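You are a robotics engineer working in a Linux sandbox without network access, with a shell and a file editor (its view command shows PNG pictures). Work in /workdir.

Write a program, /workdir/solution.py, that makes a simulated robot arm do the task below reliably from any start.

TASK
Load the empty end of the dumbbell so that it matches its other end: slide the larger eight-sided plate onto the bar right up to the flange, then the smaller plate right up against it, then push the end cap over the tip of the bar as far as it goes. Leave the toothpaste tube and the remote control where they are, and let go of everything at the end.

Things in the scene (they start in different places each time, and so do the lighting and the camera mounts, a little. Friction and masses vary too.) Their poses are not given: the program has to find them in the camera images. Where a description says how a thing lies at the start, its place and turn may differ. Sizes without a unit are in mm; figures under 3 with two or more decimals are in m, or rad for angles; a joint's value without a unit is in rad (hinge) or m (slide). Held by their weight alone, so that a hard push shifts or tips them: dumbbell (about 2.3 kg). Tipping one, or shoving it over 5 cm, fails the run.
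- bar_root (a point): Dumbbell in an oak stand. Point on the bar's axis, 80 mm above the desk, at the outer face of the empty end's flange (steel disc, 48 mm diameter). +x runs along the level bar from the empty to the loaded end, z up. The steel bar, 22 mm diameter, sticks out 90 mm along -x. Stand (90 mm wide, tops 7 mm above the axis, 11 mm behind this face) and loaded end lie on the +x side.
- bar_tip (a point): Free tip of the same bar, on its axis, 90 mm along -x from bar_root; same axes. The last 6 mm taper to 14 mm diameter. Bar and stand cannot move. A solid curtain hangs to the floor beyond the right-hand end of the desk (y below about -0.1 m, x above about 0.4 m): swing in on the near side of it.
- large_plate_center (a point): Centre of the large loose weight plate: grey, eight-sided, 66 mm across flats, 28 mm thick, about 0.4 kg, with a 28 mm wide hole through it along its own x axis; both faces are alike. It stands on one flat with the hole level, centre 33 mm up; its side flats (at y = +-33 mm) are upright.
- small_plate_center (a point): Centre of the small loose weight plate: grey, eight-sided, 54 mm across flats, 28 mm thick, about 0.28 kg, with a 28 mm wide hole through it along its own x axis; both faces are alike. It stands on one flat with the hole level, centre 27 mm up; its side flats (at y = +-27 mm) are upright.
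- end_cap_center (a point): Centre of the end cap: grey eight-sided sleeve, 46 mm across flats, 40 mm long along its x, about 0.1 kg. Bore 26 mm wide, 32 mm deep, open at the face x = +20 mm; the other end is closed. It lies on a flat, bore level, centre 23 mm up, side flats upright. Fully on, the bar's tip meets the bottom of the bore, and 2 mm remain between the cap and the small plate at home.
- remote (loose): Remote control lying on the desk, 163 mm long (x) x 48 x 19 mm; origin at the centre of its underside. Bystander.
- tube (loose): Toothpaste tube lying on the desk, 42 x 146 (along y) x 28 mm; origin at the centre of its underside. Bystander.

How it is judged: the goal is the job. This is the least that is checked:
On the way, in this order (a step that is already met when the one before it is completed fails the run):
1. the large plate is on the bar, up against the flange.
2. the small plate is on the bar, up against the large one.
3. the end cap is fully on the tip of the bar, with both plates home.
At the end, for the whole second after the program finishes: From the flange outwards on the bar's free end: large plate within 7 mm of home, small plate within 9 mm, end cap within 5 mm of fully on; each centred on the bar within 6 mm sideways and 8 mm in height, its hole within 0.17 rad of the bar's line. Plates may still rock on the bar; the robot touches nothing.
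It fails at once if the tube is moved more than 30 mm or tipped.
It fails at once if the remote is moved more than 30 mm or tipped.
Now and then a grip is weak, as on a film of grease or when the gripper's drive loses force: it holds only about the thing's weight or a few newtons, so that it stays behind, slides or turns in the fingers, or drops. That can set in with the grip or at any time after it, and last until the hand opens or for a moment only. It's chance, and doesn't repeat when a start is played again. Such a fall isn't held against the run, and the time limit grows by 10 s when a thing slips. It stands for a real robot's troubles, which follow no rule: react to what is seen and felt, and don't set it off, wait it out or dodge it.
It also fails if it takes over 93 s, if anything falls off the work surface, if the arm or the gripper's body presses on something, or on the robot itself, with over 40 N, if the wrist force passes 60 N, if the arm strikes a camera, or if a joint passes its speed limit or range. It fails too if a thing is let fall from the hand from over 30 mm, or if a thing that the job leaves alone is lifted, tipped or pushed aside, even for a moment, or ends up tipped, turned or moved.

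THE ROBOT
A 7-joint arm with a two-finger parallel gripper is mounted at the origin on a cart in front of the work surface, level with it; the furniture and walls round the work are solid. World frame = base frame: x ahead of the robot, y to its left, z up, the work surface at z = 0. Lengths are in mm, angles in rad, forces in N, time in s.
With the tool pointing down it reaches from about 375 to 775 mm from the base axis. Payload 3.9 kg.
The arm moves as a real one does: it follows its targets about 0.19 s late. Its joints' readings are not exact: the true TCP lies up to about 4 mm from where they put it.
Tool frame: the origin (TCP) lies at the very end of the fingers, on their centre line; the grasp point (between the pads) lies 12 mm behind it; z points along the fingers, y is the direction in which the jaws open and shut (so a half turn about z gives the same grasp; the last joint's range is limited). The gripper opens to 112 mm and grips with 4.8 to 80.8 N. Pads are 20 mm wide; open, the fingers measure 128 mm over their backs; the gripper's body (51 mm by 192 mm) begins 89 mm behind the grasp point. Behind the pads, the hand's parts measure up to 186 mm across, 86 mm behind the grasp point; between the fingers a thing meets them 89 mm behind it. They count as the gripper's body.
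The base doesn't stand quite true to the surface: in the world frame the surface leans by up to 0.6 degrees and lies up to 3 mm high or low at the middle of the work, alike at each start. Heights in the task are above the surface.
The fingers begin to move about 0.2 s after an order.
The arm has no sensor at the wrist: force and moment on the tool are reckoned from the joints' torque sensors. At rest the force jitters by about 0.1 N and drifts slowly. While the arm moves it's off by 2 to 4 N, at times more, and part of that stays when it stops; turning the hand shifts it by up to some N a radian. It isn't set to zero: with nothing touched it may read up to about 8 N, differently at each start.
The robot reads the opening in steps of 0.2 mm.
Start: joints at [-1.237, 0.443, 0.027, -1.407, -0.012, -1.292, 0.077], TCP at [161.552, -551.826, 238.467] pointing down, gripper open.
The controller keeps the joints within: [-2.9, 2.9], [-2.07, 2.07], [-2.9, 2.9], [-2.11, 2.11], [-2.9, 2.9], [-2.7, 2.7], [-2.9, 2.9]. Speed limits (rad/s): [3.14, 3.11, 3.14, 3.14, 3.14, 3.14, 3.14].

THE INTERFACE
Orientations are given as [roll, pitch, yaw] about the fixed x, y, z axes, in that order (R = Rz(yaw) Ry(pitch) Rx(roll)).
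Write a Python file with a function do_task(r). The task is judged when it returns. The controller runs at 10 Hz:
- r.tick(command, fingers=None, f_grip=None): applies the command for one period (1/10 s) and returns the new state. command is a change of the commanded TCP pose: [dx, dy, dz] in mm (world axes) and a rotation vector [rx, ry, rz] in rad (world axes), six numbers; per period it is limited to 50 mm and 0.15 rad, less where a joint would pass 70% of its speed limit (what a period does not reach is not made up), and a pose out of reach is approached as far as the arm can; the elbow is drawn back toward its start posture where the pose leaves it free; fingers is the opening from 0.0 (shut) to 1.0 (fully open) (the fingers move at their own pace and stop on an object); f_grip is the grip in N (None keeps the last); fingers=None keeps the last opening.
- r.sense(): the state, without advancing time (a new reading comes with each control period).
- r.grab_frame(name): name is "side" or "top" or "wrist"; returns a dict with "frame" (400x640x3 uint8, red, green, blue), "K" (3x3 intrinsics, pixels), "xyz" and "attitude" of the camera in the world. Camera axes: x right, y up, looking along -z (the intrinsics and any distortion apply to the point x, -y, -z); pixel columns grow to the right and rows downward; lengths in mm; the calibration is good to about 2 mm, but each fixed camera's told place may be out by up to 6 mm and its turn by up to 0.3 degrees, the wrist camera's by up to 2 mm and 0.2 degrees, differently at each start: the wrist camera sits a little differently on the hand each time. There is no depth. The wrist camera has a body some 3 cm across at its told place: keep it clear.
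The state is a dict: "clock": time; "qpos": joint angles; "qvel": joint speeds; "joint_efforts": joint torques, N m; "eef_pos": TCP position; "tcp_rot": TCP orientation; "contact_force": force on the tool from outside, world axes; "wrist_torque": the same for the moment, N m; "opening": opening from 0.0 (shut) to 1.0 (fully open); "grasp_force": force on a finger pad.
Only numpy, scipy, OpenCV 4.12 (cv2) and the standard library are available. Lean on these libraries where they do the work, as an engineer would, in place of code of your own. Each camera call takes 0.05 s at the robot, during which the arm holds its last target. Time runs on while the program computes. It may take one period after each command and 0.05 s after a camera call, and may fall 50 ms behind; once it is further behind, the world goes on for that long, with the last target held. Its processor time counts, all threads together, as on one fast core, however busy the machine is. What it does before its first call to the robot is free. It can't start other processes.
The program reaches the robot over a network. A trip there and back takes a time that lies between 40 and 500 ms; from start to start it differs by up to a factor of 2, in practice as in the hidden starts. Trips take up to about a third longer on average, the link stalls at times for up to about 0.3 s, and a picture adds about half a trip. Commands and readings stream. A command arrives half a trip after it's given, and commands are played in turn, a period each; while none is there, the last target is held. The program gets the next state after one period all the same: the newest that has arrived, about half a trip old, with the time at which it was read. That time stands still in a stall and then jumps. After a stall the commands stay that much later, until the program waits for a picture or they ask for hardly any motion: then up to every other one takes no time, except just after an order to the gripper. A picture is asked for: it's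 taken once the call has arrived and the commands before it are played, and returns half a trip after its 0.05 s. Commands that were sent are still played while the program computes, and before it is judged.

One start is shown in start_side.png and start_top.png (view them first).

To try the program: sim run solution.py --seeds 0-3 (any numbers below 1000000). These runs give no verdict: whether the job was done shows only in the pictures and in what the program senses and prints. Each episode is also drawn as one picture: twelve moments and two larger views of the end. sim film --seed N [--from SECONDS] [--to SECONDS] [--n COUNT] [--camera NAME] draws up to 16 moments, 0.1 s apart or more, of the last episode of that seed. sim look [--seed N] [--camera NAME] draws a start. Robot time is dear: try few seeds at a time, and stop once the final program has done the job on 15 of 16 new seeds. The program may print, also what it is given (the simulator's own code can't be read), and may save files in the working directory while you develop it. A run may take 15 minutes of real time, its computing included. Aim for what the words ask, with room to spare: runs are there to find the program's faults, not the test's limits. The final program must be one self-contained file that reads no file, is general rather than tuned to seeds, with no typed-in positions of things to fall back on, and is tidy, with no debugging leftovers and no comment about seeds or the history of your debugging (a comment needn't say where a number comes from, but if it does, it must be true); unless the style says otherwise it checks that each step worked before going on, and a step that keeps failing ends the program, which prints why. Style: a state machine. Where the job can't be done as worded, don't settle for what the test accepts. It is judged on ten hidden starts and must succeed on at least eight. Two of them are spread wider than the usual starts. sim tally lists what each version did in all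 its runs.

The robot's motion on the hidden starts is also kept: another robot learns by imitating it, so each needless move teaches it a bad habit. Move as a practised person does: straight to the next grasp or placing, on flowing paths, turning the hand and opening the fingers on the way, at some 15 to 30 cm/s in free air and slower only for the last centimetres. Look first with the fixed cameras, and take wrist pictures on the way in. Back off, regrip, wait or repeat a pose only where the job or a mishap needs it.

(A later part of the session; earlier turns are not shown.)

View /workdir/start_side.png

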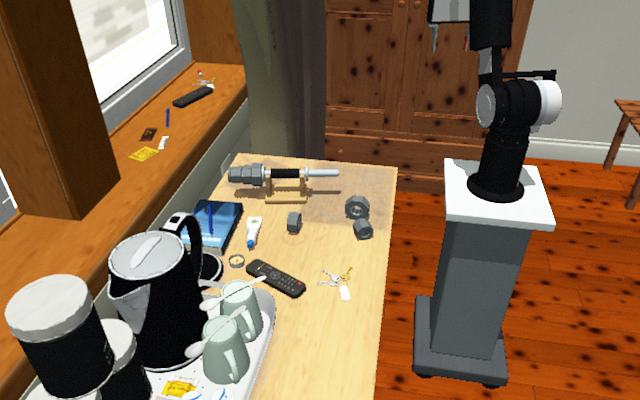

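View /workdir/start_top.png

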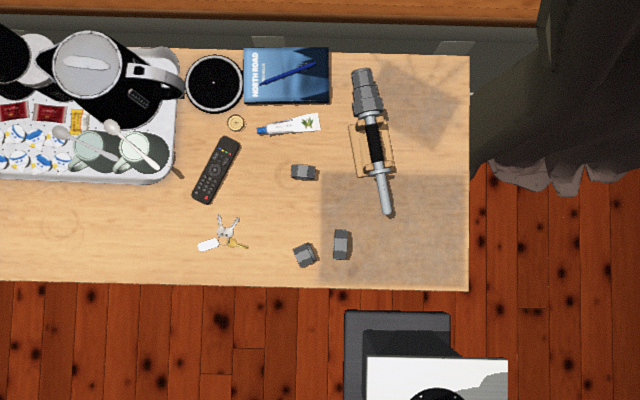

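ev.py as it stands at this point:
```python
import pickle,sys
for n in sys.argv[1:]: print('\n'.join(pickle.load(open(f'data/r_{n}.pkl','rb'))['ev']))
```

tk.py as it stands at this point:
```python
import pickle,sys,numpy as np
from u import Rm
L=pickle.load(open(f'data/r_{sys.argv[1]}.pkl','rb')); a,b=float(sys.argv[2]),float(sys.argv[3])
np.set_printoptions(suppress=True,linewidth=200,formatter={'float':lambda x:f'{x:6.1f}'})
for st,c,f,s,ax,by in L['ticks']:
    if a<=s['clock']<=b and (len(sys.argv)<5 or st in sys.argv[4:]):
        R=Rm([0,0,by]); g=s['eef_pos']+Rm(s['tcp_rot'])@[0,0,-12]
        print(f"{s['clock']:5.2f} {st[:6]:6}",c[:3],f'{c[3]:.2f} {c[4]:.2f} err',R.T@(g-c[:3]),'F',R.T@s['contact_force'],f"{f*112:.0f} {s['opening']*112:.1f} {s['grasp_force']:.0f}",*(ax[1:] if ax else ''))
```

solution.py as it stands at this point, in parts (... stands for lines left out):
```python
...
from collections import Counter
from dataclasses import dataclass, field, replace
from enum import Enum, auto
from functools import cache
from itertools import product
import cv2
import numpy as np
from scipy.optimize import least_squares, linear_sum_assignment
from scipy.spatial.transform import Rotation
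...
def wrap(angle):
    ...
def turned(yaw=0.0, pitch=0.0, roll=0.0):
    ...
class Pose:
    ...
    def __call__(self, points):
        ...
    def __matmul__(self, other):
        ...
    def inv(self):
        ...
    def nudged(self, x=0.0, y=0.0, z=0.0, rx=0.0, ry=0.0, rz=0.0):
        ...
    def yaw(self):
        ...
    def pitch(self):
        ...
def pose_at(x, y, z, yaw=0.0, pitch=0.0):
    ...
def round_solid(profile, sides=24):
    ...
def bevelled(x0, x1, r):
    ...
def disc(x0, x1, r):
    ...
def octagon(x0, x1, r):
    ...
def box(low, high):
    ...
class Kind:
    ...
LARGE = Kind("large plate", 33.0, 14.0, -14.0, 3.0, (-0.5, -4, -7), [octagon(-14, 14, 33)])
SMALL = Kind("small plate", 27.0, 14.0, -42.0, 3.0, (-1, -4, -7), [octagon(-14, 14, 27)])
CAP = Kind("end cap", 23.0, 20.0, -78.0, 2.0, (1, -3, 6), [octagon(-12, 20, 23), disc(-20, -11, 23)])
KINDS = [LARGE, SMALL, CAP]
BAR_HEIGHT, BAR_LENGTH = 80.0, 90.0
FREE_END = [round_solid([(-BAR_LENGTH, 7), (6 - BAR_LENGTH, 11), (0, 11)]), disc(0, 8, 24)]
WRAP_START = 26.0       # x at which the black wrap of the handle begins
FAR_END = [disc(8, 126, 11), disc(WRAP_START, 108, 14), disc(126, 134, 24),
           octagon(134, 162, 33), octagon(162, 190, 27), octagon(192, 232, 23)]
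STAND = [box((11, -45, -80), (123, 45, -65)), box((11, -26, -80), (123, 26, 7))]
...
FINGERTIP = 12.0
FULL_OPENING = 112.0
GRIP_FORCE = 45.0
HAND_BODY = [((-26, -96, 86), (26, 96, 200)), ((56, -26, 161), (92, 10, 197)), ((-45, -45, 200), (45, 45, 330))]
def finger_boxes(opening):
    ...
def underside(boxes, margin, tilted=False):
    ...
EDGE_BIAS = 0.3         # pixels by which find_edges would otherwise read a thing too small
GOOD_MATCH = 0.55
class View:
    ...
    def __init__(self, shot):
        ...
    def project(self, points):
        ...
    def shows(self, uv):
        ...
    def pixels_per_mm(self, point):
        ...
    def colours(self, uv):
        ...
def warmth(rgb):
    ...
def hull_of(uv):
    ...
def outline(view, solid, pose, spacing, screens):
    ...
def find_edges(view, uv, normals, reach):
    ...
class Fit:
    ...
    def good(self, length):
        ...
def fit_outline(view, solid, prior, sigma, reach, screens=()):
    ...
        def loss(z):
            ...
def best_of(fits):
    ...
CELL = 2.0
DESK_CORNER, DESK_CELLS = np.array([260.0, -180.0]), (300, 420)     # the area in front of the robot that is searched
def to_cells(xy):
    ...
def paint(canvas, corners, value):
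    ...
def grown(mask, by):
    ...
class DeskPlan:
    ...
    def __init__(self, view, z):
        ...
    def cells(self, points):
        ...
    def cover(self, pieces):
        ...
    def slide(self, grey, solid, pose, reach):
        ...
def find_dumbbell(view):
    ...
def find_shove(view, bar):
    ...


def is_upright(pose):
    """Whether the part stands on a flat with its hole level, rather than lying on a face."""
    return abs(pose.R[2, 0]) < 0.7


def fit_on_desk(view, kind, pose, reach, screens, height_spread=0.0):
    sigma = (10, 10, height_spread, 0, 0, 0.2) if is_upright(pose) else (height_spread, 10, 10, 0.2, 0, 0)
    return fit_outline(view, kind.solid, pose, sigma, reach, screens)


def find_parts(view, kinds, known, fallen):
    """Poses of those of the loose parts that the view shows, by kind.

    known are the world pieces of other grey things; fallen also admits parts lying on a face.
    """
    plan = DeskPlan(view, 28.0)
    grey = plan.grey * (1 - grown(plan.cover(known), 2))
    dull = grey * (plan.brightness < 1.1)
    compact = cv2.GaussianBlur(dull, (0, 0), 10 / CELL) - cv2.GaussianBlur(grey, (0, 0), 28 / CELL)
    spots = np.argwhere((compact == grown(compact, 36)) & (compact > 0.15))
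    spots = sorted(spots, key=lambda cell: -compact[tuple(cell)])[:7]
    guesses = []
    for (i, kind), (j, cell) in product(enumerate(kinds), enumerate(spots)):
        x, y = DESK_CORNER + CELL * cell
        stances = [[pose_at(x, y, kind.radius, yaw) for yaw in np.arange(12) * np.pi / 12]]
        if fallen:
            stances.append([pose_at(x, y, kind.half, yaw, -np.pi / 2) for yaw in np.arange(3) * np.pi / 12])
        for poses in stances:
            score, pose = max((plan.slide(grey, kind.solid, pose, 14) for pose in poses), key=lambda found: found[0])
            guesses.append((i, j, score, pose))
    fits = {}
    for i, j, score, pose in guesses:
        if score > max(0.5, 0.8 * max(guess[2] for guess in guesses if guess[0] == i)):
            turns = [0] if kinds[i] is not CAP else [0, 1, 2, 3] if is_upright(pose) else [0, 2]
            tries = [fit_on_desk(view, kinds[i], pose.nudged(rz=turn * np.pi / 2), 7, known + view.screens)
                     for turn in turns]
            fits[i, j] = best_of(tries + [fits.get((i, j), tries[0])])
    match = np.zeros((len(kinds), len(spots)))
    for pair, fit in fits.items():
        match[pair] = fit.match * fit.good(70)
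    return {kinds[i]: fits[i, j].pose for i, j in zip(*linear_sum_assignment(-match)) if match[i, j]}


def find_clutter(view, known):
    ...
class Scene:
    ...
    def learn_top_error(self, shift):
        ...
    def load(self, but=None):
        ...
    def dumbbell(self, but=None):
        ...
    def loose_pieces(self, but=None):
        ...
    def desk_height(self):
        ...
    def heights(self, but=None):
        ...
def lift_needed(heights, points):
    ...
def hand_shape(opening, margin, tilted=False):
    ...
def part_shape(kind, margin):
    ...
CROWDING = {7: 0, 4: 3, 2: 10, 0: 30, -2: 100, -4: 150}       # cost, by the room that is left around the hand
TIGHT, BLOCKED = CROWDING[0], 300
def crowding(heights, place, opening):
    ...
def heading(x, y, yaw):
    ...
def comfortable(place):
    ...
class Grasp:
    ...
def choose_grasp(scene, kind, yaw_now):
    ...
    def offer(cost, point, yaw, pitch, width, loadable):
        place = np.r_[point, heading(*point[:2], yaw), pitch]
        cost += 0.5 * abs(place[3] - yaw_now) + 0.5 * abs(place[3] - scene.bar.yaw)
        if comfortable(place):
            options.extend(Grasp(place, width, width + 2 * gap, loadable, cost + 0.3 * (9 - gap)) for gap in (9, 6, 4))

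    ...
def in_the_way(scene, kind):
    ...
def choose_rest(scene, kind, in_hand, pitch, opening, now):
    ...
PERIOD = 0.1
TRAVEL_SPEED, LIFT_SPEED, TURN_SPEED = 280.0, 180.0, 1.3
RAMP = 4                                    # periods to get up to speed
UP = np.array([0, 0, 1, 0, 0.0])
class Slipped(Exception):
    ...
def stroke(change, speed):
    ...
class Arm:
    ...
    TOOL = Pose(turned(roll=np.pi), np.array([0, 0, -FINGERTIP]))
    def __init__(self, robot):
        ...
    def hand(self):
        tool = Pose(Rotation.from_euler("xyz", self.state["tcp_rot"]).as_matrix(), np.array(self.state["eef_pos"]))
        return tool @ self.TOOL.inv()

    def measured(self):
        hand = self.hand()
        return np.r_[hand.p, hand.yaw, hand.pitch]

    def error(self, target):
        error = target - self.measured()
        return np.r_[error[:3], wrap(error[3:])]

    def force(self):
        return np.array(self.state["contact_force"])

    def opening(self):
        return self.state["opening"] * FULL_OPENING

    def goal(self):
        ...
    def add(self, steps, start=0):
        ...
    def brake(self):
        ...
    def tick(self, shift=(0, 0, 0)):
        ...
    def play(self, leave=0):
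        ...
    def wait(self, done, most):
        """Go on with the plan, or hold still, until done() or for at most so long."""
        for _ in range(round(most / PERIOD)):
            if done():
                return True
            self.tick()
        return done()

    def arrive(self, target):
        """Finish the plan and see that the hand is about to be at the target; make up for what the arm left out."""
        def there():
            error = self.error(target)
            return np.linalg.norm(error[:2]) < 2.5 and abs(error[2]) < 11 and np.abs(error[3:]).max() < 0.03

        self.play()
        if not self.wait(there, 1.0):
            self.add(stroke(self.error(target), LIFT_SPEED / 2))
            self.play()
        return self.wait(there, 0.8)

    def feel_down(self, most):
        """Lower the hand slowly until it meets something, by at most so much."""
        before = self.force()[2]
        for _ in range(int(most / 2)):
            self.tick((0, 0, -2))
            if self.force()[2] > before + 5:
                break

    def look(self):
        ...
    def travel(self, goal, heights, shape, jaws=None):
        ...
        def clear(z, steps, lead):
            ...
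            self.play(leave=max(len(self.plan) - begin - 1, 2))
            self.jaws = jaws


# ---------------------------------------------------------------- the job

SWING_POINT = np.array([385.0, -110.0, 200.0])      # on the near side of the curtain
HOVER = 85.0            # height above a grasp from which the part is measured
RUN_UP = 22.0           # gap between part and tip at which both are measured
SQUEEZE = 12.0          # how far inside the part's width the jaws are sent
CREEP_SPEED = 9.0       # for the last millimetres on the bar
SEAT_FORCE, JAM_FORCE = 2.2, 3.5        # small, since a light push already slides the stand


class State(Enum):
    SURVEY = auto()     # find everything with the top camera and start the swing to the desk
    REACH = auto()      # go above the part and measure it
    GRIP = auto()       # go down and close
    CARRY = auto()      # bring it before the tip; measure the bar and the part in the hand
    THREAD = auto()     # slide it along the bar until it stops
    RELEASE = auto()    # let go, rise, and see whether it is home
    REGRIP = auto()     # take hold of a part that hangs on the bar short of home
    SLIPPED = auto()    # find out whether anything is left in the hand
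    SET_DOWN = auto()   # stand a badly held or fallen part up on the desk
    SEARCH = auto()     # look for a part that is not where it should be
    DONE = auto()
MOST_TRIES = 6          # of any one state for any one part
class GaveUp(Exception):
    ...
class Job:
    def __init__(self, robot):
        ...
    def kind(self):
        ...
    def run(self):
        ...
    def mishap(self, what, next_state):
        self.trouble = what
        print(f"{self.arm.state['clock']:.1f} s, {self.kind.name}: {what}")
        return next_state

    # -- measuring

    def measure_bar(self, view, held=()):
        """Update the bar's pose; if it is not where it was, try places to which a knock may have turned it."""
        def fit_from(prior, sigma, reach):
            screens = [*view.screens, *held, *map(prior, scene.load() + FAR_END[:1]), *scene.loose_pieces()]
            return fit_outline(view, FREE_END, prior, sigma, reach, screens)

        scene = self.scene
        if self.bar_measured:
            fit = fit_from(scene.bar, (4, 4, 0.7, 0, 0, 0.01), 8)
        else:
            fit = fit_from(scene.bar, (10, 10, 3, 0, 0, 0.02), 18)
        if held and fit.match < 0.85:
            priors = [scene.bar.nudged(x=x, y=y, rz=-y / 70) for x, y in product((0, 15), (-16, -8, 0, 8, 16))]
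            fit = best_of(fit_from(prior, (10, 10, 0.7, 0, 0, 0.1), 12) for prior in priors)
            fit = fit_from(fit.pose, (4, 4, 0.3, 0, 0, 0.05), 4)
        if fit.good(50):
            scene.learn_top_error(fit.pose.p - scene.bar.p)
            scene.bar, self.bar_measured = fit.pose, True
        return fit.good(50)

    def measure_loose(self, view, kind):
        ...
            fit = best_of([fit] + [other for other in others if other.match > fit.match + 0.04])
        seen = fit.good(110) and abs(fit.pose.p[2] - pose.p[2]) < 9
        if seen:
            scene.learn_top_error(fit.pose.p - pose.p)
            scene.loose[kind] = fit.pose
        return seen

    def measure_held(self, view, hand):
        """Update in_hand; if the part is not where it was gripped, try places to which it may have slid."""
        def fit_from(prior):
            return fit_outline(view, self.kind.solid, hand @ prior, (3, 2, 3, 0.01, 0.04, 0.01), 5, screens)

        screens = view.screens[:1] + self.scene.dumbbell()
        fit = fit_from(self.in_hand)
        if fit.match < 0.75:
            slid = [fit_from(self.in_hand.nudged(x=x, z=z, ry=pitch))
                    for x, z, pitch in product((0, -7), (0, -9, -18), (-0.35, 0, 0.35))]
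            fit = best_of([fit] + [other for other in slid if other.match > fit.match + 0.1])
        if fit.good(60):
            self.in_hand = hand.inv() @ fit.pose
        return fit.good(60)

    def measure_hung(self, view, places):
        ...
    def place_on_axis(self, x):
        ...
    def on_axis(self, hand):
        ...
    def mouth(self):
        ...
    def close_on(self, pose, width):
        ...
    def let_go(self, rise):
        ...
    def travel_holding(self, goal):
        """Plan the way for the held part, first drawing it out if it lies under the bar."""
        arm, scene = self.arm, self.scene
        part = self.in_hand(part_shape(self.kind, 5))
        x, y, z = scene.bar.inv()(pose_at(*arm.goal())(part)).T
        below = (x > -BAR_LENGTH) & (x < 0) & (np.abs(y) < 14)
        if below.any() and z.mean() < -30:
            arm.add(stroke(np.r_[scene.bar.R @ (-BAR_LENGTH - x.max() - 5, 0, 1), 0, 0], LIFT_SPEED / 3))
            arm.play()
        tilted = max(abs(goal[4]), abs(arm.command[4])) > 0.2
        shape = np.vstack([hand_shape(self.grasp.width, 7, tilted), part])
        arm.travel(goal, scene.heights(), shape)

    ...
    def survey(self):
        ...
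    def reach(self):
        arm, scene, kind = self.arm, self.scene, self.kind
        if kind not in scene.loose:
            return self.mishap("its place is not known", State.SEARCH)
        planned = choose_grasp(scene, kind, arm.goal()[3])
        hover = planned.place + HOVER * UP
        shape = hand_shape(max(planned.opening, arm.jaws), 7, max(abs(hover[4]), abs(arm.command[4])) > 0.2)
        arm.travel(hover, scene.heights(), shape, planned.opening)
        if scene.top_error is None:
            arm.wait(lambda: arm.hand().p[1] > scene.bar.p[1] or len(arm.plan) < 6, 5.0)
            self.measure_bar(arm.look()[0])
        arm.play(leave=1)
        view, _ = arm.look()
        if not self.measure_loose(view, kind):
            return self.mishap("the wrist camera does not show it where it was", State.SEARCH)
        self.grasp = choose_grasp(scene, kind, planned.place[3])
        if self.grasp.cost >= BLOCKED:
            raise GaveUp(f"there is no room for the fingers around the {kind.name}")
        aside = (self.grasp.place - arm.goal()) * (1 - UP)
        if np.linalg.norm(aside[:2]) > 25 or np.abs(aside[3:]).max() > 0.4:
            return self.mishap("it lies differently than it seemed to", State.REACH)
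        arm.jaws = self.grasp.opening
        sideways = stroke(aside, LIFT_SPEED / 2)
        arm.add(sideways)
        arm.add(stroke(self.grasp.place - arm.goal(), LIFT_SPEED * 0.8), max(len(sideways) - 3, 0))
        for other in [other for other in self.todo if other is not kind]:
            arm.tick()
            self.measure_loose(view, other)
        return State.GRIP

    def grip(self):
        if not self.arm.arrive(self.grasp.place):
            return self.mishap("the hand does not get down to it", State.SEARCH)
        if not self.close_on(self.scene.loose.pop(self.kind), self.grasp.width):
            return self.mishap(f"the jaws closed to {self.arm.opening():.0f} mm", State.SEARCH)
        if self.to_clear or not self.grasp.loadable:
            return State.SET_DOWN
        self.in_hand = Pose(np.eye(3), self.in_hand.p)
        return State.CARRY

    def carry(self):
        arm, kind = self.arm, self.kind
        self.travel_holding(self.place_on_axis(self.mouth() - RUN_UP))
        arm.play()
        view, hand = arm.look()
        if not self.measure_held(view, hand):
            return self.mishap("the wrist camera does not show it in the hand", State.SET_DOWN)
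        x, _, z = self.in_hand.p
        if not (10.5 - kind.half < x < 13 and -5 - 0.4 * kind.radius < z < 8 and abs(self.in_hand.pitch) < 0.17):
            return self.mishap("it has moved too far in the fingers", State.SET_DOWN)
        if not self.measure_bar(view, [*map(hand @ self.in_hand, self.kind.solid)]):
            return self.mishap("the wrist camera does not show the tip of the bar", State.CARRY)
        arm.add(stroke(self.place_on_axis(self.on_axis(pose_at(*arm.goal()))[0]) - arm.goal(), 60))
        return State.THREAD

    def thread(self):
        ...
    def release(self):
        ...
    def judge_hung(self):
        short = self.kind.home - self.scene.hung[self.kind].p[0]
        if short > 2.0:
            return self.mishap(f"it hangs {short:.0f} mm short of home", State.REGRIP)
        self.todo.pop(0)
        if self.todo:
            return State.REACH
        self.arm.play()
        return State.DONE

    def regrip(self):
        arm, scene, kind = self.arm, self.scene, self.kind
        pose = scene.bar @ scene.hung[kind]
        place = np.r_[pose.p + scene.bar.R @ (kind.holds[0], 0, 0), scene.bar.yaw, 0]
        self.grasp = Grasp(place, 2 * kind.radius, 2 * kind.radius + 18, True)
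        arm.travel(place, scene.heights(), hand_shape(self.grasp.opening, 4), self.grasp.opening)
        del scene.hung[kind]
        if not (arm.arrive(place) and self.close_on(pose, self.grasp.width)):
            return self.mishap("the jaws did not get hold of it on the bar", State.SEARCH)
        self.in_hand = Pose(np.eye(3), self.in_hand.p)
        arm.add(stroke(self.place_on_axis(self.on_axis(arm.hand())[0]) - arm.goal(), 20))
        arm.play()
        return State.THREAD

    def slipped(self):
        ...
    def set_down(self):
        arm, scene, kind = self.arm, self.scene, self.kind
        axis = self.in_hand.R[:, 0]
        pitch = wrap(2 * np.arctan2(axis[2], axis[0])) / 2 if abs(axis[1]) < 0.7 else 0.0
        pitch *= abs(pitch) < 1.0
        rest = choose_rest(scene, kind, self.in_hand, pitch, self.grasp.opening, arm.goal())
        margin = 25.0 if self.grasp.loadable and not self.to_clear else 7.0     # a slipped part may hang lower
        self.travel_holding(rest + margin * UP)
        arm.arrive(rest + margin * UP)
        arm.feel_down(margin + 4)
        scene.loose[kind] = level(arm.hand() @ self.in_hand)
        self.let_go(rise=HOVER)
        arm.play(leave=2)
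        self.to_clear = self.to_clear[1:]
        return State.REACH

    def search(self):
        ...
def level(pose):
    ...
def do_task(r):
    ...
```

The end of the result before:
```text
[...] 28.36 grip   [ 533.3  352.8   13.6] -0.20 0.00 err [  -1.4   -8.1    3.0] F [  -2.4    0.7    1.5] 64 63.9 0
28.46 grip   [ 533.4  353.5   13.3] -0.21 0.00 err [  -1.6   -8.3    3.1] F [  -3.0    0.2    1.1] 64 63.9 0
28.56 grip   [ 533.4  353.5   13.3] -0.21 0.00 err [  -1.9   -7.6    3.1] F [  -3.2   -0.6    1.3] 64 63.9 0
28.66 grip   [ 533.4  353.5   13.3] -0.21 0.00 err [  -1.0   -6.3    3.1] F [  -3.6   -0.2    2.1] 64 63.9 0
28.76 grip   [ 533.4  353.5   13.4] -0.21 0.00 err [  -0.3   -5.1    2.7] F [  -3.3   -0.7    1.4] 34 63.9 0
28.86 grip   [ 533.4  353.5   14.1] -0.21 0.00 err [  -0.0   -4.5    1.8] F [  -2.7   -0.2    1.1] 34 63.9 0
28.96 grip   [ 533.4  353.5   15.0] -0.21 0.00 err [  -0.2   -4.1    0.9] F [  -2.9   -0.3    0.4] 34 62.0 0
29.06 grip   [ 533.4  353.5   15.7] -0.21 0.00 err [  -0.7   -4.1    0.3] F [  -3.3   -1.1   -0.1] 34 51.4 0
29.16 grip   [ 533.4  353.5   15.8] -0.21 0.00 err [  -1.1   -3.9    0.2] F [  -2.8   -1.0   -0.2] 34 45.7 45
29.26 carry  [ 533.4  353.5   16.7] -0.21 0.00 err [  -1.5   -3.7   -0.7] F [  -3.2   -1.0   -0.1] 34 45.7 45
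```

```bash
cd /workdir; python3 -c "
import pickle,numpy as np,glob
np.set_printoptions(suppress=True,linewidth=200,precision=2)
L=pickle.load(open('data/r_397.44.pkl','rb'))
for st,c,f,s,ax,by in L['ticks'][8:40]: print(round(s['clock'],2),c,s['eef_pos']+[0,0,12]-c[:3],s['qpos'],abs(s['qvel']).max().round(2))
for p in glob.glob('data/r_*'):
    T=pickle.load(open(p,'rb'))['ticks']; k=[i for i in range(1,len(T)) if T[i][0]=='release' and T[i-1][0]=='thread']
    print(p,[ (T[i-2][3]['eef_pos']+[0,0,12]-T[i-2][1][:3]).round(1) for i in k],max((abs(t[3]['qvel']).max().round(2),round(t[3]['clock'],1),int(abs(t[3]['qvel']).argmax())) for t in T))
"
```

```text
1.48 [ 248.42 -379.8   230.45   -1.46    0.  ] [-30.26 -61.91   8.18] [-1.03  0.29 -0.   -1.67 -0.   -1.19  0.36] 0.7
1.58 [ 260.84 -355.28  227.69   -1.48    0.  ] [-30.22 -62.02   8.26] [-0.98  0.26 -0.   -1.71 -0.   -1.17  0.44] 0.75
1.68 [ 273.25 -330.75  224.92   -1.5     0.  ] [-30.86 -62.26   8.3 ] [-0.93  0.23 -0.   -1.76 -0.   -1.15  0.51] 0.78
1.78 [ 285.67 -306.22  222.15   -1.53    0.  ] [-32.31 -62.93   8.35] [-0.88  0.21 -0.   -1.8  -0.   -1.14  0.59] 0.82
1.88 [ 298.09 -281.69  219.38   -1.55    0.  ] [-32.32 -62.95   8.29] [-0.83  0.18  0.01 -1.84 -0.   -1.12  0.68] 0.85
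1.98 [ 310.5  -257.17  216.61   -1.58    0.  ] [-31.77 -62.67   8.24] [-0.78  0.16  0.02 -1.87 -0.   -1.11  0.77] 0.88
2.08 [ 322.92 -232.64  213.84   -1.6     0.  ] [-31.34 -62.38   8.16] [-0.72  0.14  0.03 -1.9  -0.   -1.1   0.86] 0.91
2.18 [ 335.33 -208.11  211.07   -1.63    0.  ] [-31.19 -62.29   8.11] [-0.67  0.13  0.04 -1.93 -0.   -1.09  0.95] 0.93
2.28 [ 347.75 -183.58  208.31   -1.65    0.  ] [-31.18 -62.48   8.12] [-0.62  0.11  0.06 -1.95 -0.   -1.08  1.04] 0.95
2.38 [ 360.17 -159.06  205.54   -1.68    0.  ] [-31.15 -62.61   8.11] [-0.57  0.11  0.07 -1.97 -0.01 -1.07  1.14] 0.96
2.48 [ 372.11 -134.4   202.87   -1.7     0.  ] [-30.66 -62.89   8.04] [-0.51  0.1   0.09 -1.98 -0.01 -1.06  1.23] 0.96
2.58 [ 380.69 -108.83  200.96   -1.72    0.  ] [-26.85 -64.09   7.24] [-0.46  0.1   0.11 -1.99 -0.01 -1.05  1.33] 0.96
2.68 [384.5  -81.98 200.11  -1.75   0.  ] [-18.83 -66.4    6.07] [-0.41  0.1   0.13 -1.99 -0.01 -1.05  1.43] 0.96
2.78 [384.95 -54.21 200.    -1.78  -0.  ] [ -9.8  -68.72   4.13] [-0.35  0.1   0.15 -2.   -0.02 -1.04  1.52] 0.95
2.88 [384.92 -26.32 200.    -1.8   -0.  ] [ -4.06 -70.12   1.97] [-0.3   0.1   0.16 -2.01 -0.02 -1.04  1.62] 0.96
2.98 [384.9    1.57 200.    -1.83  -0.  ] [ -1.37 -70.74   1.19] [-0.24  0.09  0.17 -2.02 -0.02 -1.03  1.71] 0.97
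3.08 [384.87  29.47 200.    -1.85  -0.  ] [ -0.18 -71.09   1.14] [-0.18  0.08  0.19 -2.03 -0.02 -1.03  1.81] 0.98
3.18 [384.84  57.36 200.    -1.88  -0.  ] [  0.32 -71.17   1.18] [-0.12  0.08  0.2  -2.03 -0.02 -1.03  1.91] 0.99
3.28 [384.82  85.25 200.    -1.9   -0.  ] [  0.6  -71.24   1.22] [-0.07  0.08  0.22 -2.04 -0.02 -1.03  2.01] 0.99
3.38 [384.79 113.15 200.    -1.93  -0.  ] [  0.07 -71.63   1.27] [-0.01  0.08  0.24 -2.04 -0.02 -1.03  2.11] 0.99
3.62 [384.76 141.04 200.    -1.96  -0.  ] [ -1.17 -41.43   2.43] [ 0.1   0.08  0.27 -2.02 -0.03 -1.03  2.31] 0.42
3.73 [384.74 168.94 200.    -1.98  -0.  ] [ -0.97 -58.3    2.45] [ 0.13  0.09  0.28 -2.02 -0.03 -1.03  2.36] 0.57
3.83 [384.71 196.83 199.31  -2.01  -0.  ] [ -0.07 -67.79   3.46] [ 0.16  0.1   0.29 -2.01 -0.03 -1.03  2.42] 0.78
3.92 [384.69 224.72 193.81  -2.03  -0.  ] [  0.43 -71.02   9.03] [ 0.21  0.12  0.3  -1.99 -0.04 -1.04  2.51] 0.87
4.03 [384.66 252.62 181.92  -2.06  -0.  ] [  0.9  -72.06  20.07] [ 0.26  0.14  0.31 -1.97 -0.05 -1.04  2.59] 0.89
4.12 [384.63 280.51 166.35  -2.08  -0.  ] [  0.14 -73.35  31.68] [ 0.31  0.17  0.32 -1.94 -0.06 -1.04  2.68] 0.9
4.22 [384.61 308.4  150.65  -2.11  -0.  ] [ -0.15 -73.62  38.75] [ 0.37  0.2   0.32 -1.92 -0.08 -1.03  2.77] 0.86
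4.33 [384.58 335.24 135.08  -2.13  -0.  ] [ -1.16 -69.85  42.08] [ 0.45  0.25  0.29 -1.89 -0.08 -1.01  2.84] 1.2
4.42 [384.57 354.52 123.19  -2.15  -0.  ] [ -1.51 -63.78  39.71] [ 0.6   0.32  0.16 -1.84 -0.05 -0.99  2.87] 1.55
4.53 [384.56 363.13 117.69  -2.16  -0.  ] [ -1.68 -48.72  30.14] [ 0.74  0.39  0.02 -1.79  0.01 -0.97  2.88] 1.3
4.76 [385.41 365.5  116.51  -2.15  -0.  ] [ -4.12 -14.51   8.83] [ 0.92  0.49 -0.15 -1.71  0.09 -0.95  2.89] 0.29
4.86 [386.27 366.81 112.51  -2.13  -0.  ] [ -4.18 -10.89  10.76] [ 0.94  0.51 -0.16 -1.7   0.1  -0.95  2.89] 0.09
data/r_403.40.pkl [array([-2.2, -0.5,  0.8]), array([-2.6,  0.1,  0.7]), array([-3.2, -0.6, -0.9])] (np.float64(1.42), 7.7, 6)
data/r_417.63.pkl [array([-1.7, -2.3,  0.7]), array([-2.8, -0.7,  0.7]), array([-2.4, -1.5,  0.6])] (np.float64(1.33), 20.0, 6)
data/r_418.65.pkl [array([-1.9, -2. ,  0.9]), array([-2.8, -0.7,  0.7]), array([-2.1, -0.4,  0.7])] (np.float64(1.7), 25.4, 6)
data/r_401.52.pkl [array([-1.2, -4.4,  0.7]), array([-2.8, -1.1,  0.7]), array([-2.1, -0.4,  0.6])] (np.float64(1.79), 7.3, 6)
data/r_417.31.pkl [array([-1.9, -1.5,  0.9]), array([-2.3, -0.5,  0.7]), array([-2.8, -1.5, -0.8])] (np.float64(1.53), 7.0, 6)
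data/r_393.68.pkl [array([-2.1,  0.4,  0.6]), array([-3. , -0. ,  0.7]), array([-2.9, -0.2,  0.3])] (np.float64(1.86), 7.9, 6)
data/r_406.34.pkl [array([-2.2, -0.6,  0.8]), array([-2.2, -0.5,  0.7]), array([-2.3,  0.2,  0.6])] (np.float64(1.79), 7.9, 6)
data/r_418.68.pkl [array([-2.8, -1.1,  0.6]), array([-2.2, -1. ,  0.7]), array([-2.3,  0.3,  0.5])] (np.float64(0.94), 12.9, 6)
data/r_391.19.pkl [array([-2.3, -0.7,  0.9]), array([-1.8, -2.6,  0.8]), array([-1.9, -1.9,  0.8])] (np.float64(1.51), 8.0, 6)
data/r_394.85.pkl [array([-2.6, -0.1,  0.7]), array([-2.8, -0.6,  0.6]), array([-3.1, -1. , -0. ])] (np.float64(1.3), 7.4, 6)
data/r_391.37.pkl [array([-2.3, -0.6,  0.7]), array([-2. , -1.1,  0.7]), array([-2. , -1. ,  0.5])] (np.float64(0.56), 1.2, 3)
data/r_419.52.pkl [array([-2.5, -0.6,  0.8]), array([-2.5, -0.6,  0.7]), array([-3.2,  0.5,  0.4])] (np.float64(1.76), 7.0, 6)
data/r_388.38.pkl [array([-2.1, -1.2,  0.9]), array([-2.6, -0.9,  0.7]), array([-2.7, -0.8,  0.5])] (np.float64(1.27), 25.0, 6)
data/r_397.44.pkl [array([-3.2, -4.5,  2.5]), array([-2.6, -4.9,  2.7]), array([-3.3, -4. ,  2. ])] (np.float64(1.82), 9.8, 6)
data/r_414.61.pkl [array([-2.5, -0.8,  0.7]), array([-2. , -2.6,  0.8]), array([-2.1, -0.6,  0.6])] (np.float64(1.59), 25.3, 6)
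data/r_425.87.pkl [array([-2.3, -1.3,  0.6]), array([-2.4, -1.3,  0.7]), array([-2.5, -0.8, -0.1])] (np.float64(1.45), 13.7, 6)
data/r_417.50.pkl [array([-3.9, -0.7,  0.7]), array([-3.4, -0.5,  0.6]), array([-5. , -0.1,  0.5])] (np.float64(1.56), 17.0, 6)
data/r_393.75.pkl [array([-2.7, -0.8,  0.7]), array([-2.3, -0.8,  0.4]), array([-2.1, -1.9,  0.7])] (np.float64(1.2), 27.4, 6)
data/r_416.39.pkl [array([-2.7, -1. ,  0.5]), array([-2.1, -0.3,  0.6]), array([-2.3, -0.6,  0.6])] (np.float64(1.38), 18.1, 6)
data/r_392.67.pkl [array([-2.1, -1.1,  0.7]), array([-2. , -0.1,  0.6]), array([-2. , -1.1,  0.7])] (np.float64(1.9), 7.7, 6)
data/r_398.32.pkl [array([-2.2, -0.6,  0.8]), array([-2.2, -0.7,  0.8]), array([-2.7, -0.2,  0.4])] (np.float64(0.96), 21.6, 6)
```

```bash
cd /workdir; python3 - <<'E'
s=open('solution.py').read()
def rep(a,b):
    global s
    assert s.count(a)==1,(s.count(a),a); s=s.replace(a,b)
def between(a,b,new):
    global s
    i=s.index(a); j=s.index(b,i); s=s[:i]+new+s[j:]
rep("        cost += 0.5 * abs(place[3] - yaw_now) + 0.5 * abs(place[3] - scene.bar.yaw)\n",
"        cost += 0.4 * np.abs(place[3] - np.array([yaw_now, scene.bar.yaw, np.arctan2(point[1], point[0])])).sum()\n")
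between("def fit_on_desk(","def find_parts(",'''def fit_on_desk(view, kind, pose, reach, screens):
    sigma = (10, 10, 0, 0, 0, 0.2) if is_upright(pose) else (0, 10, 10, 0.2, 0, 0)
    return fit_outline(view, kind.solid, pose, sigma, reach, screens)


''')
between("    def error(self","    def force(",'''    def error(self):
        """From where the hand is to where the plan ends."""
        error = self.goal() - self.measured()
        return np.r_[error[:3], wrap(error[3:])]

''')
between("    def arrive(","    def feel_down(",'''    def arrive(self, across, vertical):
        """Go on until the hand is this close to the end of the plan; False if something stops it.

        At a joint's limit the controller leaves out part of a move, which is made up here.
        """
        self.play(leave=8)
        resting_force, still = self.force(), 0
        for _ in range(40):
            error, clock = self.error(), self.state["clock"]
            if np.linalg.norm(error[:2]) < across and abs(error[2]) < vertical and np.abs(error[3:]).max() < 0.03:
                return True
            if self.force()[2] - resting_force[2] > 15:
                self.command, self.plan = self.command, stroke(self.measured()[2] * UP - self.command * UP, 400)
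                return False
            if still >= 3:
                self.command, still = self.command - error, 0
                self.add(stroke(error, LIFT_SPEED / 2))
            self.tick()
            moved = np.linalg.norm((self.error() - error) * (1, 1, 1, 100, 100))
            still = still + (self.state["clock"] > clock) if moved < 0.5 and not len(self.plan) else 0
        return False

''')
rep("self.command, self.plan = self.command, stroke(self.measured()[2] * UP - self.command * UP, 400)","self.plan = stroke((self.measured() - self.command) * UP, 400)")
between("    def measure_bar(","    def measure_held(",'''    def measure_bar(self, view, held):
        """Update the bar's pose; if it is not where it was, try places to which a knock may have turned it."""
        def fit_from(prior, sigma, reach):
            screens = [*view.screens, *held, *map(prior, scene.load() + FAR_END[:1]), *scene.loose_pieces()]
            return fit_outline(view, FREE_END, prior, sigma, reach, screens)

        scene = self.scene
        height_spread = 0.7 if self.bar_measured else 3.0
        fit = fit_from(scene.bar, (4, 4, height_spread, 0, 0, 0.01 if self.bar_measured else 0.03), 9)
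        if fit.match < 0.8:
            priors = [scene.bar.nudged(x=x, y=y, rz=-y / 70) for x, y in product((0, 15), (-16, -8, 0, 8, 16))]
            other = best_of(fit_from(prior, (10, 10, height_spread, 0, 0, 0.1), 12) for prior in priors)
            fit = other if other.match > fit.match + 0.1 else fit
        if fit.good(50):
            scene.bar, self.bar_measured = fit.pose, True
        return fit.good(50)

    def measure_loose(self, view, kind):
        """Update the pose of a part on the desk, and which way the cap's bore faces."""
        scene = self.scene
        pose = scene.loose.get(kind)
        if pose is None or not view.shows(view.project(pose.p)):
            return False
        height = scene.desk_height() + (kind.radius if is_upright(pose) else kind.half)
        pose = Pose(pose.R, np.r_[pose.p[:2], height])
        screens = view.screens + scene.dumbbell() + scene.loose_pieces(but=kind)
        reach = 18 if scene.top_error is None else 12
        fit = fit_on_desk(view, kind, pose, reach, screens)
        if kind is CAP:
            turns = (1, 2, 3) if is_upright(pose) else (2,)
            others = [fit_on_desk(view, kind, pose.nudged(rz=turn * np.pi / 2), reach, screens) for turn in turns]
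            fit = best_of([fit] + [other for other in others if other.match > fit.match + 0.04])
        if fit.good(90):
            scene.learn_top_error(fit.pose.p - pose.p)
            scene.loose[kind] = fit.pose
        return fit.good(90)

''')
between('''        if scene.top_error is None:
            arm.wait(''','''        if not self.measure_loose(view, kind)''','''        arm.add(stroke(-LOOKING_DROP * UP, LIFT_SPEED / 2), max(len(arm.plan) - 2, 0))
        arm.arrive(across=6, vertical=LOOKING_DROP)
        view, _ = arm.look()
''')
rep("HOVER = 85.0            # height above a grasp from which the part is measured\n","HOVER = 110.0           # height above a grasp at which the way down begins\nLOOKING_DROP = 35.0     # the slow first stretch of the way down, on which the part is measured\n")
rep("self.arm.arrive(self.grasp.place)","self.arm.arrive(across=3, vertical=11)")
rep('''        arm.play()
        view, hand = arm.look()
''','''        arm.arrive(across=5, vertical=7)
        view, hand = arm.look()
''')
rep("(arm.arrive(place) and","(arm.arrive(across=2.5, vertical=5) and")
rep("arm.arrive(rest + margin * UP)","arm.arrive(across=5, vertical=4)")
rep("self.let_go(rise=HOVER)","self.let_go(rise=HOVER - LOOKING_DROP)")
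rep("if short > 2.0","if short > 2.5")
open('solution.py','w').write(s)
E
cat solution.py devtail.py > dev.py; sim run dev.py --seeds 15 | grep -v drawn;  sim run dev.py --seeds 143 | grep -v drawn; python3 ev.py 397.44 425.87;  python3 tk.py 397.44 3.5 9.5
```

```text
seed 15: ran (30.84 s, 0.29 s of it while the program computed)
  peaks (forces smoothed over 0.04 s; joint_speed as a share of its limit): {'wrist_N': 9.96, 'joint_speed': 0.25}
  printed:
    DONE 29.5
    log 397.44
1 run
seed 143: ran (36.37 s, 0.28 s of it while the program computed)
  peaks (forces smoothed over 0.04 s; joint_speed as a share of its limit): {'wrist_N': 21.89, 'joint_speed': 0.49}
  printed:
    DONE 35.0
    log 425.87
1 run
0.0 survey large plate
2.3 reach large plate
     measure_loose large plate True [(0.97, 202)] [383.5 363.9  33. ] yaw 0.998 pitch -0.000 roll 0.000
     measure_loose end cap True [(0.92, 208), (0.54, 208), (0.76, 205), (0.54, 210)] [533.5 344.8  23. ] yaw -0.174 pitch -0.000 roll 0.000
     grasp [383.19 363.47  32.     1.     0.  ] open 84.0 True
5.1 grip large plate
     in_hand [ 2.5 -0.  -0.3] opening 65.8
6.4 carry large plate
     measure_held  True [(0.9, 154)] [3.5 1.5 1.7] yaw 0.003 pitch -0.014 roll -0.001
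     measure_bar  True [(0.99, 167)] [531.9  40.3  79.2] yaw 0.031 pitch -0.000 roll 0.000
8.3 thread large plate
11.0 release large plate
     measure_hung  True [(0.93, 133)] [-14.5  -0.8  -1.6] yaw 0.000 pitch -0.011 roll -0.037 bar [531.9  40.3  79.2]
12.0 reach small plate
     measure_loose small plate True [(0.97, 173)] [545.  154.3  26.2] yaw 0.833 pitch -0.000 roll 0.000
     grasp [544.33 153.54  25.24   0.83   0.  ] open 72.0 True
13.7 grip small plate
     in_hand [ 1.9  0.  -0.4] opening 53.8
15.1 carry small plate
     measure_held  True [(0.9, 137)] [1.8 1.5 1.3] yaw -0.002 pitch -0.013 roll 0.002
     measure_bar  True [(0.99, 146)] [532.   40.3  79.2] yaw 0.032 pitch -0.000 roll 0.000
17.3 thread small plate
19.4 release small plate
     measure_hung  True [(0.97, 84)] [-42.8  -0.3  -2. ] yaw -0.001 pitch -0.005 roll 0.013 bar [532.   40.3  79.2]
20.4 reach end cap
     measure_loose end cap True [(0.89, 170), (0.54, 170), (0.74, 170), (0.49, 172)] [533.6 344.4  22.2] yaw -0.176 pitch -0.000 roll 0.000
     grasp [ 5.3459e+02  3.4424e+02  2.1160e+01 -1.8000e-01  0.0000e+00] open 64.0 True
22.5 grip end cap
     in_hand [-1.2  0.  -0.2] opening 45.7
24.1 carry end cap
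     measure_held  True [(0.91, 126)] [-0.6  1.5  2.1] yaw -0.001 pitch 0.010 roll 0.002
     measure_bar  True [(0.99, 91)] [531.9  40.2  79.1] yaw 0.033 pitch -0.000 roll 0.000
26.0 thread end cap
28.2 release end cap
     measure_hung  True [(0.94, 122)] [-79.3  -0.3  -1.4] yaw -0.001 pitch -0.039 roll 0.041 bar [532.4  40.2  79.1]
0.0 survey large plate
2.3 reach small plate
     measure_loose small plate True [(0.93, 136)] [435.2 160.1  27. ] yaw 0.078 pitch -0.000 roll 0.000
     measure_loose large plate False [(0.0, 0)] [529.3 317.6  33. ] yaw 1.704 pitch -0.000 roll 0.000
     grasp [434.39 170.07  40.5   -1.49   0.  ] open 46.0 False
4.4 grip small plate
     in_hand [  8.8   0.  -14.8] opening 27.7
5.7 set_down small plate
9.5 reach large plate
     measure_loose large plate True [(0.86, 201)] [526.4 318.7  33. ] yaw 1.726 pitch -0.000 roll 0.000
     measure_loose small plate True [(0.89, 219)] [385.7 202.   27. ] yaw 0.593 pitch -0.000 roll 0.000
     measure_loose end cap False [(0.0, 0), (0.0, 0), (0.0, 0), (0.0, 0)] [526.4 430.3  23. ] yaw 2.468 pitch -0.000 roll 0.000
     grasp [526.32 319.22  32.    -1.42   0.  ] open 84.0 True
11.1 grip large plate
     in_hand [ 0.2 -0.  -0.2] opening 65.8
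12.4 carry large plate
     measure_held  True [(0.92, 142)] [-0.  -0.7 -0.9] yaw 0.006 pitch 0.004 roll 0.000
     measure_bar  True [(0.99, 171)] [517.5 141.4  79.4] yaw 0.276 pitch -0.000 roll 0.000
14.7 thread large plate
17.2 release large plate
     measure_hung  True [(0.96, 133)] [-14.7  -2.   -3. ] yaw 0.004 pitch -0.010 roll -0.031 bar [517.5 141.4  79.4]
18.1 reach small plate
     measure_loose small plate True [(0.92, 174)] [385.5 203.3  26.4] yaw 0.595 pitch -0.000 roll 0.000
     grasp [384.64 202.71  25.39   0.6    0.  ] open 72.0 True
19.6 grip small plate
     in_hand [ 1.8  0.  -0.5] opening 53.8
21.1 carry small plate
     measure_held  True [(0.92, 139)] [ 1.1 -0.7 -2.5] yaw 0.006 pitch -0.017 roll -0.004
     measure_bar  True [(0.99, 147)] [518.  141.   79.7] yaw 0.279 pitch -0.000 roll 0.000
22.1 thread small plate
24.5 release small plate
     measure_hung  True [(0.96, 81)] [-42.8  -1.1  -3.5] yaw 0.000 pitch -0.001 roll -0.065 bar [517.8 140.9  79.7]
25.4 reach end cap
     measure_loose end cap True [(0.85, 170), (0.54, 170), (0.7, 174), (0.53, 172)] [524.3 430.9  22.7] yaw 2.475 pitch -0.000 roll 0.000
     grasp [523.51 431.54  21.65   2.48   0.  ] open 64.0 True
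27.9 grip end cap
     in_hand [-1.3 -0.   0.1] opening 45.7
29.5 carry end cap
     measure_held  True [(0.89, 124)] [-1.4 -0.7  0.8] yaw 0.009 pitch 0.000 roll -0.006
     measure_bar  True [(0.99, 91)] [517.9 141.5  79.5] yaw 0.282 pitch -0.000 roll 0.000
32.1 thread end cap
33.9 release end cap
     measure_hung  True [(0.91, 119)] [-78.8  -1.   -2.6] yaw 0.009 pitch -0.025 roll -0.038 bar [518.2 141.5  79.5]
 3.53 reach  [ 384.4  168.4  200.0] 0.51 -0.00 err [  -1.8  -72.2    2.5] F [  -4.0   -2.5    1.1] 84 84.1 0
 3.63 reach  [ 384.4  196.3  200.0] 0.58 -0.00 err [  -0.8  -72.0    2.7] F [  -3.1   -1.1    0.4] 84 84.1 0
 3.73 reach  [ 384.3  224.1  200.0] 0.65 -0.00 err [  -0.7  -72.1    2.8] F [  -2.7   -0.6    1.0] 84 84.1 0
 3.83 reach  [ 384.2  252.0  199.1] 0.71 -0.00 err [  -0.5  -72.3    3.8] F [  -3.5   -1.6    1.4] 84 84.1 0
 3.93 reach  [ 384.2  279.8  192.2] 0.78 -0.00 err [  -0.4  -72.4   10.7] F [  -3.3   -1.9    1.7] 84 84.1 0
 4.03 reach  [ 384.1  307.7  178.6] 0.85 -0.00 err [  -0.1  -72.3   23.2] F [  -3.5   -1.8    1.4] 84 84.1 0
 4.13 reach  [ 384.1  334.5  163.4] 0.91 -0.00 err [  -0.3  -71.9   33.7] F [  -2.2   -2.6    1.2] 84 84.1 0
 4.23 reach  [ 384.0  353.7  149.8] 0.96 -0.00 err [  -0.7  -64.6   37.4] F [  -4.1   -1.3    0.7] 84 84.1 0
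 4.33 reach  [ 384.0  362.3  142.5] 0.98 -0.00 err [  -0.4  -46.9   31.7] F [  -3.8   -1.9    1.0] 84 84.1 0
 4.43 reach  [ 384.0  363.4  138.6] 0.98 -0.00 err [  -1.3  -25.7   22.6] F [  -4.0   -2.4    1.0] 84 84.1 0
 4.53 reach  [ 384.0  363.4  132.2] 0.98 -0.00 err [  -3.1  -10.3   19.1] F [  -4.5   -1.5   -0.1] 84 84.1 0
 4.63 reach  [ 384.0  363.4  124.5] 0.98 -0.00 err [  -1.8   -4.2   19.8] F [  -3.3   -2.8    1.3] 84 84.1 0
 4.73 reach  [ 384.0  363.4  116.8] 0.98 -0.00 err [  -0.6   -2.3   20.5] F [  -2.2   -2.4    0.1] 84 84.1 0
 4.97 reach  [ 383.6  363.4  110.0] 0.99 -0.00 err [   2.5    0.7   12.2] F [  -3.1   -1.2    1.4] 84 84.1 0
 5.08 reach  [ 383.2  363.5  103.0] 1.00 0.00 err [   2.4    0.6   15.7] F [  -2.3   -3.1    3.1] 84 84.1 0
 5.17 grip   [ 383.2  363.5   93.8] 1.00 0.00 err [   2.0    0.3   19.9] F [  -1.0   -3.9    2.8] 84 84.1 0
 5.28 grip   [ 383.2  363.5   81.8] 1.00 0.00 err [   1.7   -0.3   25.0] F [  -3.0   -3.4    0.9] 84 84.1 0
 5.38 grip   [ 383.2  363.5   69.5] 1.00 0.00 err [   1.3   -0.3   28.6] F [  -3.5   -3.8    1.0] 84 84.1 0
 5.47 grip   [ 383.2  363.5   57.2] 1.00 0.00 err [   0.8   -0.2   30.1] F [  -3.5   -1.8    2.7] 84 84.1 0
 5.58 grip   [ 383.2  363.5   45.2] 1.00 0.00 err [   0.3   -0.2   30.1] F [  -4.8    0.3    2.5] 84 84.1 0
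 5.67 grip   [ 383.2  363.5   36.4] 1.00 0.00 err [  -0.1   -0.2   26.6] F [  -2.3   -2.3    0.4] 84 84.1 0
 5.78 grip   [ 383.2  363.5   32.5] 1.00 0.00 err [  -0.3   -0.2   18.8] F [  -4.1   -2.7    0.5] 84 84.1 0
 5.88 grip   [ 383.2  363.5   32.0] 1.00 0.00 err [  -0.2   -0.5    9.9] F [  -3.9   -4.3    0.9] 84 84.1 0
 5.97 grip   [ 383.2  363.5   32.1] 1.00 0.00 err [  -0.1   -0.7    4.0] F [  -3.1   -3.4    0.7] 54 84.1 0
 6.08 grip   [ 383.2  363.5   32.8] 1.00 0.00 err [  -0.6   -1.0    0.7] F [  -3.7   -2.7    1.0] 54 84.1 0
 6.17 grip   [ 383.2  363.5   33.7] 1.00 0.00 err [  -1.3   -1.8   -1.2] F [  -3.6   -1.9    1.7] 54 81.9 0
 6.28 grip   [ 383.2  363.5   34.4] 1.00 0.00 err [  -2.0   -2.4   -2.0] F [  -3.4   -1.8    1.9] 54 71.5 0
 6.38 grip   [ 383.2  363.5   34.5] 1.00 0.00 err [  -1.2   -1.6   -1.2] F [  -2.9   -1.9   -2.9] 54 65.8 45
 6.47 carry  [ 383.2  363.5   35.6] 1.00 0.00 err [  -0.5   -0.6   -1.3] F [  -2.6   -1.4   -3.2] 54 65.8 45
 6.58 carry  [ 383.2  362.4   43.3] 0.99 0.00 err [   0.0    1.1   -8.6] F [  -2.6   -2.1   -3.8] 54 65.8 45
 6.67 carry  [ 383.7  354.0   57.4] 0.97 0.00 err [  -0.4    9.3  -21.8] F [  -2.9   -1.7   -3.4] 54 65.8 45
 6.78 carry  [ 384.7  335.1   71.4] 0.91 0.00 err [  -2.7   25.3  -33.3] F [  -3.4   -0.9   -5.0] 54 65.8 45
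 6.88 carry  [ 386.2  308.9   79.2] 0.83 0.00 err [  -3.0   46.1  -30.0] F [  -3.6   -1.9   -3.0] 54 65.8 45
 6.97 carry  [ 387.6  281.6   80.3] 0.75 0.00 err [  -1.5   63.3  -15.5] F [  -2.1   -0.6   -2.6] 54 65.8 45
 7.08 carry  [ 389.1  254.3   80.3] 0.67 0.00 err [  -1.4   68.9   -5.2] F [  -1.8   -2.7   -1.2] 54 65.8 45
 7.17 carry  [ 390.6  227.0   80.3] 0.59 0.00 err [  -2.3   68.2   -0.5] F [  -2.9   -2.6   -1.9] 54 65.8 45
 7.28 carry  [ 392.1  199.7   80.3] 0.51 0.00 err [  -2.4   68.4    1.1] F [  -3.2   -1.9   -3.4] 54 65.8 45
 7.38 carry  [ 393.6  172.4   80.3] 0.43 0.00 err [  -2.3   68.8    1.6] F [  -2.6   -3.5   -3.0] 54 65.8 45
 7.47 carry  [ 395.1  145.1   80.3] 0.35 0.00 err [  -2.2   68.9    1.8] F [  -3.5   -1.8   -2.2] 54 65.8 45
 7.58 carry  [ 396.6  117.8   80.3] 0.26 0.00 err [  -2.0   69.0    1.9] F [  -2.7   -0.9   -2.5] 54 65.8 45
 7.67 carry  [ 398.0   90.5   80.3] 0.18 0.00 err [  -1.9   69.1    1.9] F [  -3.3   -1.0   -3.6] 54 65.8 45
 7.78 carry  [ 399.5   64.3   80.3] 0.10 0.00 err [  -1.8   68.2    1.9] F [  -2.5   -1.3   -3.3] 54 65.8 45
 7.88 carry  [ 400.5   45.4   80.3] 0.05 0.00 err [  -1.4   59.9    1.9] F [  -3.3   -0.3   -3.7] 54 65.8 45
 7.97 carry  [ 401.0   37.0   80.3] 0.02 0.00 err [  -0.8   42.6    2.1] F [  -4.1   -0.4   -3.5] 54 65.8 45
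 8.07 carry  [ 401.0   35.9   80.3] 0.02 0.00 err [   0.0   22.8    2.6] F [  -3.0   -2.0   -3.1] 54 65.8 45
 8.18 carry  [ 401.0   35.9   80.3] 0.02 0.00 err [   0.7    9.8    2.9] F [  -2.4   -2.5   -2.0] 54 65.8 45
 8.28 carry  [ 401.0   35.9   80.3] 0.02 0.00 err [   0.9    4.0    2.9] F [  -3.1   -0.7   -1.6] 54 65.8 45
 8.52 thread [ 404.0   35.8   79.8] 0.02 0.00 err [  -2.3    1.1    2.6] F [  -2.1   -0.9   -2.8] 54 65.8 45 [-126.6    5.2    5.7]
 8.62 thread [ 409.1   35.2   78.0] 0.03 0.00 err [  -7.8    1.2    3.5] F [  -2.2   -0.3   -2.5] 54 65.8 45 [-126.8    2.0    4.9]
 8.72 thread [ 414.1   35.2   77.5] 0.03 0.00 err [ -13.2   -0.2    2.2] F [  -4.2   -0.2   -3.4] 54 65.8 45 [-127.2    1.3    3.9]
 8.82 thread [ 419.1   35.3   77.5] 0.03 0.00 err [ -13.9   -2.3    1.3] F [  -3.4   -0.6   -3.2] 54 65.8 45 [-127.6   -0.3    2.2]
 8.92 thread [ 421.5   35.8   77.3] 0.03 0.00 err [  -9.7   -3.0    1.1] F [  -2.9   -1.1   -3.2] 54 65.8 45 [-123.4   -2.3    1.3]
 9.02 thread [ 421.5   36.4   77.1] 0.03 0.00 err [  -4.6   -2.6    0.9] F [  -2.6   -1.7   -2.4] 54 65.8 45 [-116.7   -2.6    0.8]
 9.12 thread [ 423.5   36.8   77.0] 0.03 0.00 err [  -3.7   -2.1    0.7] F [  -2.0   -1.2   -2.6] 54 65.8 45 [-111.6   -1.6    0.5]
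 9.22 thread [ 427.5   37.0   77.0] 0.03 0.00 err [  -6.4   -1.6    0.7] F [  -2.6   -1.4   -2.4] 54 65.8 45 [-108.7   -0.8    0.2]
 9.32 thread [ 432.5   37.2   76.9] 0.03 0.00 err [  -9.5   -1.0    0.8] F [  -3.1   -1.1   -3.3] 54 65.8 45 [-107.4   -0.1    0.1]
 9.42 thread [ 439.5   37.3   76.9] 0.03 0.00 err [ -13.2   -0.4    0.8] F [  -3.4   -0.7   -2.8] 54 65.8 45 [-105.5    0.5    0.2]
```

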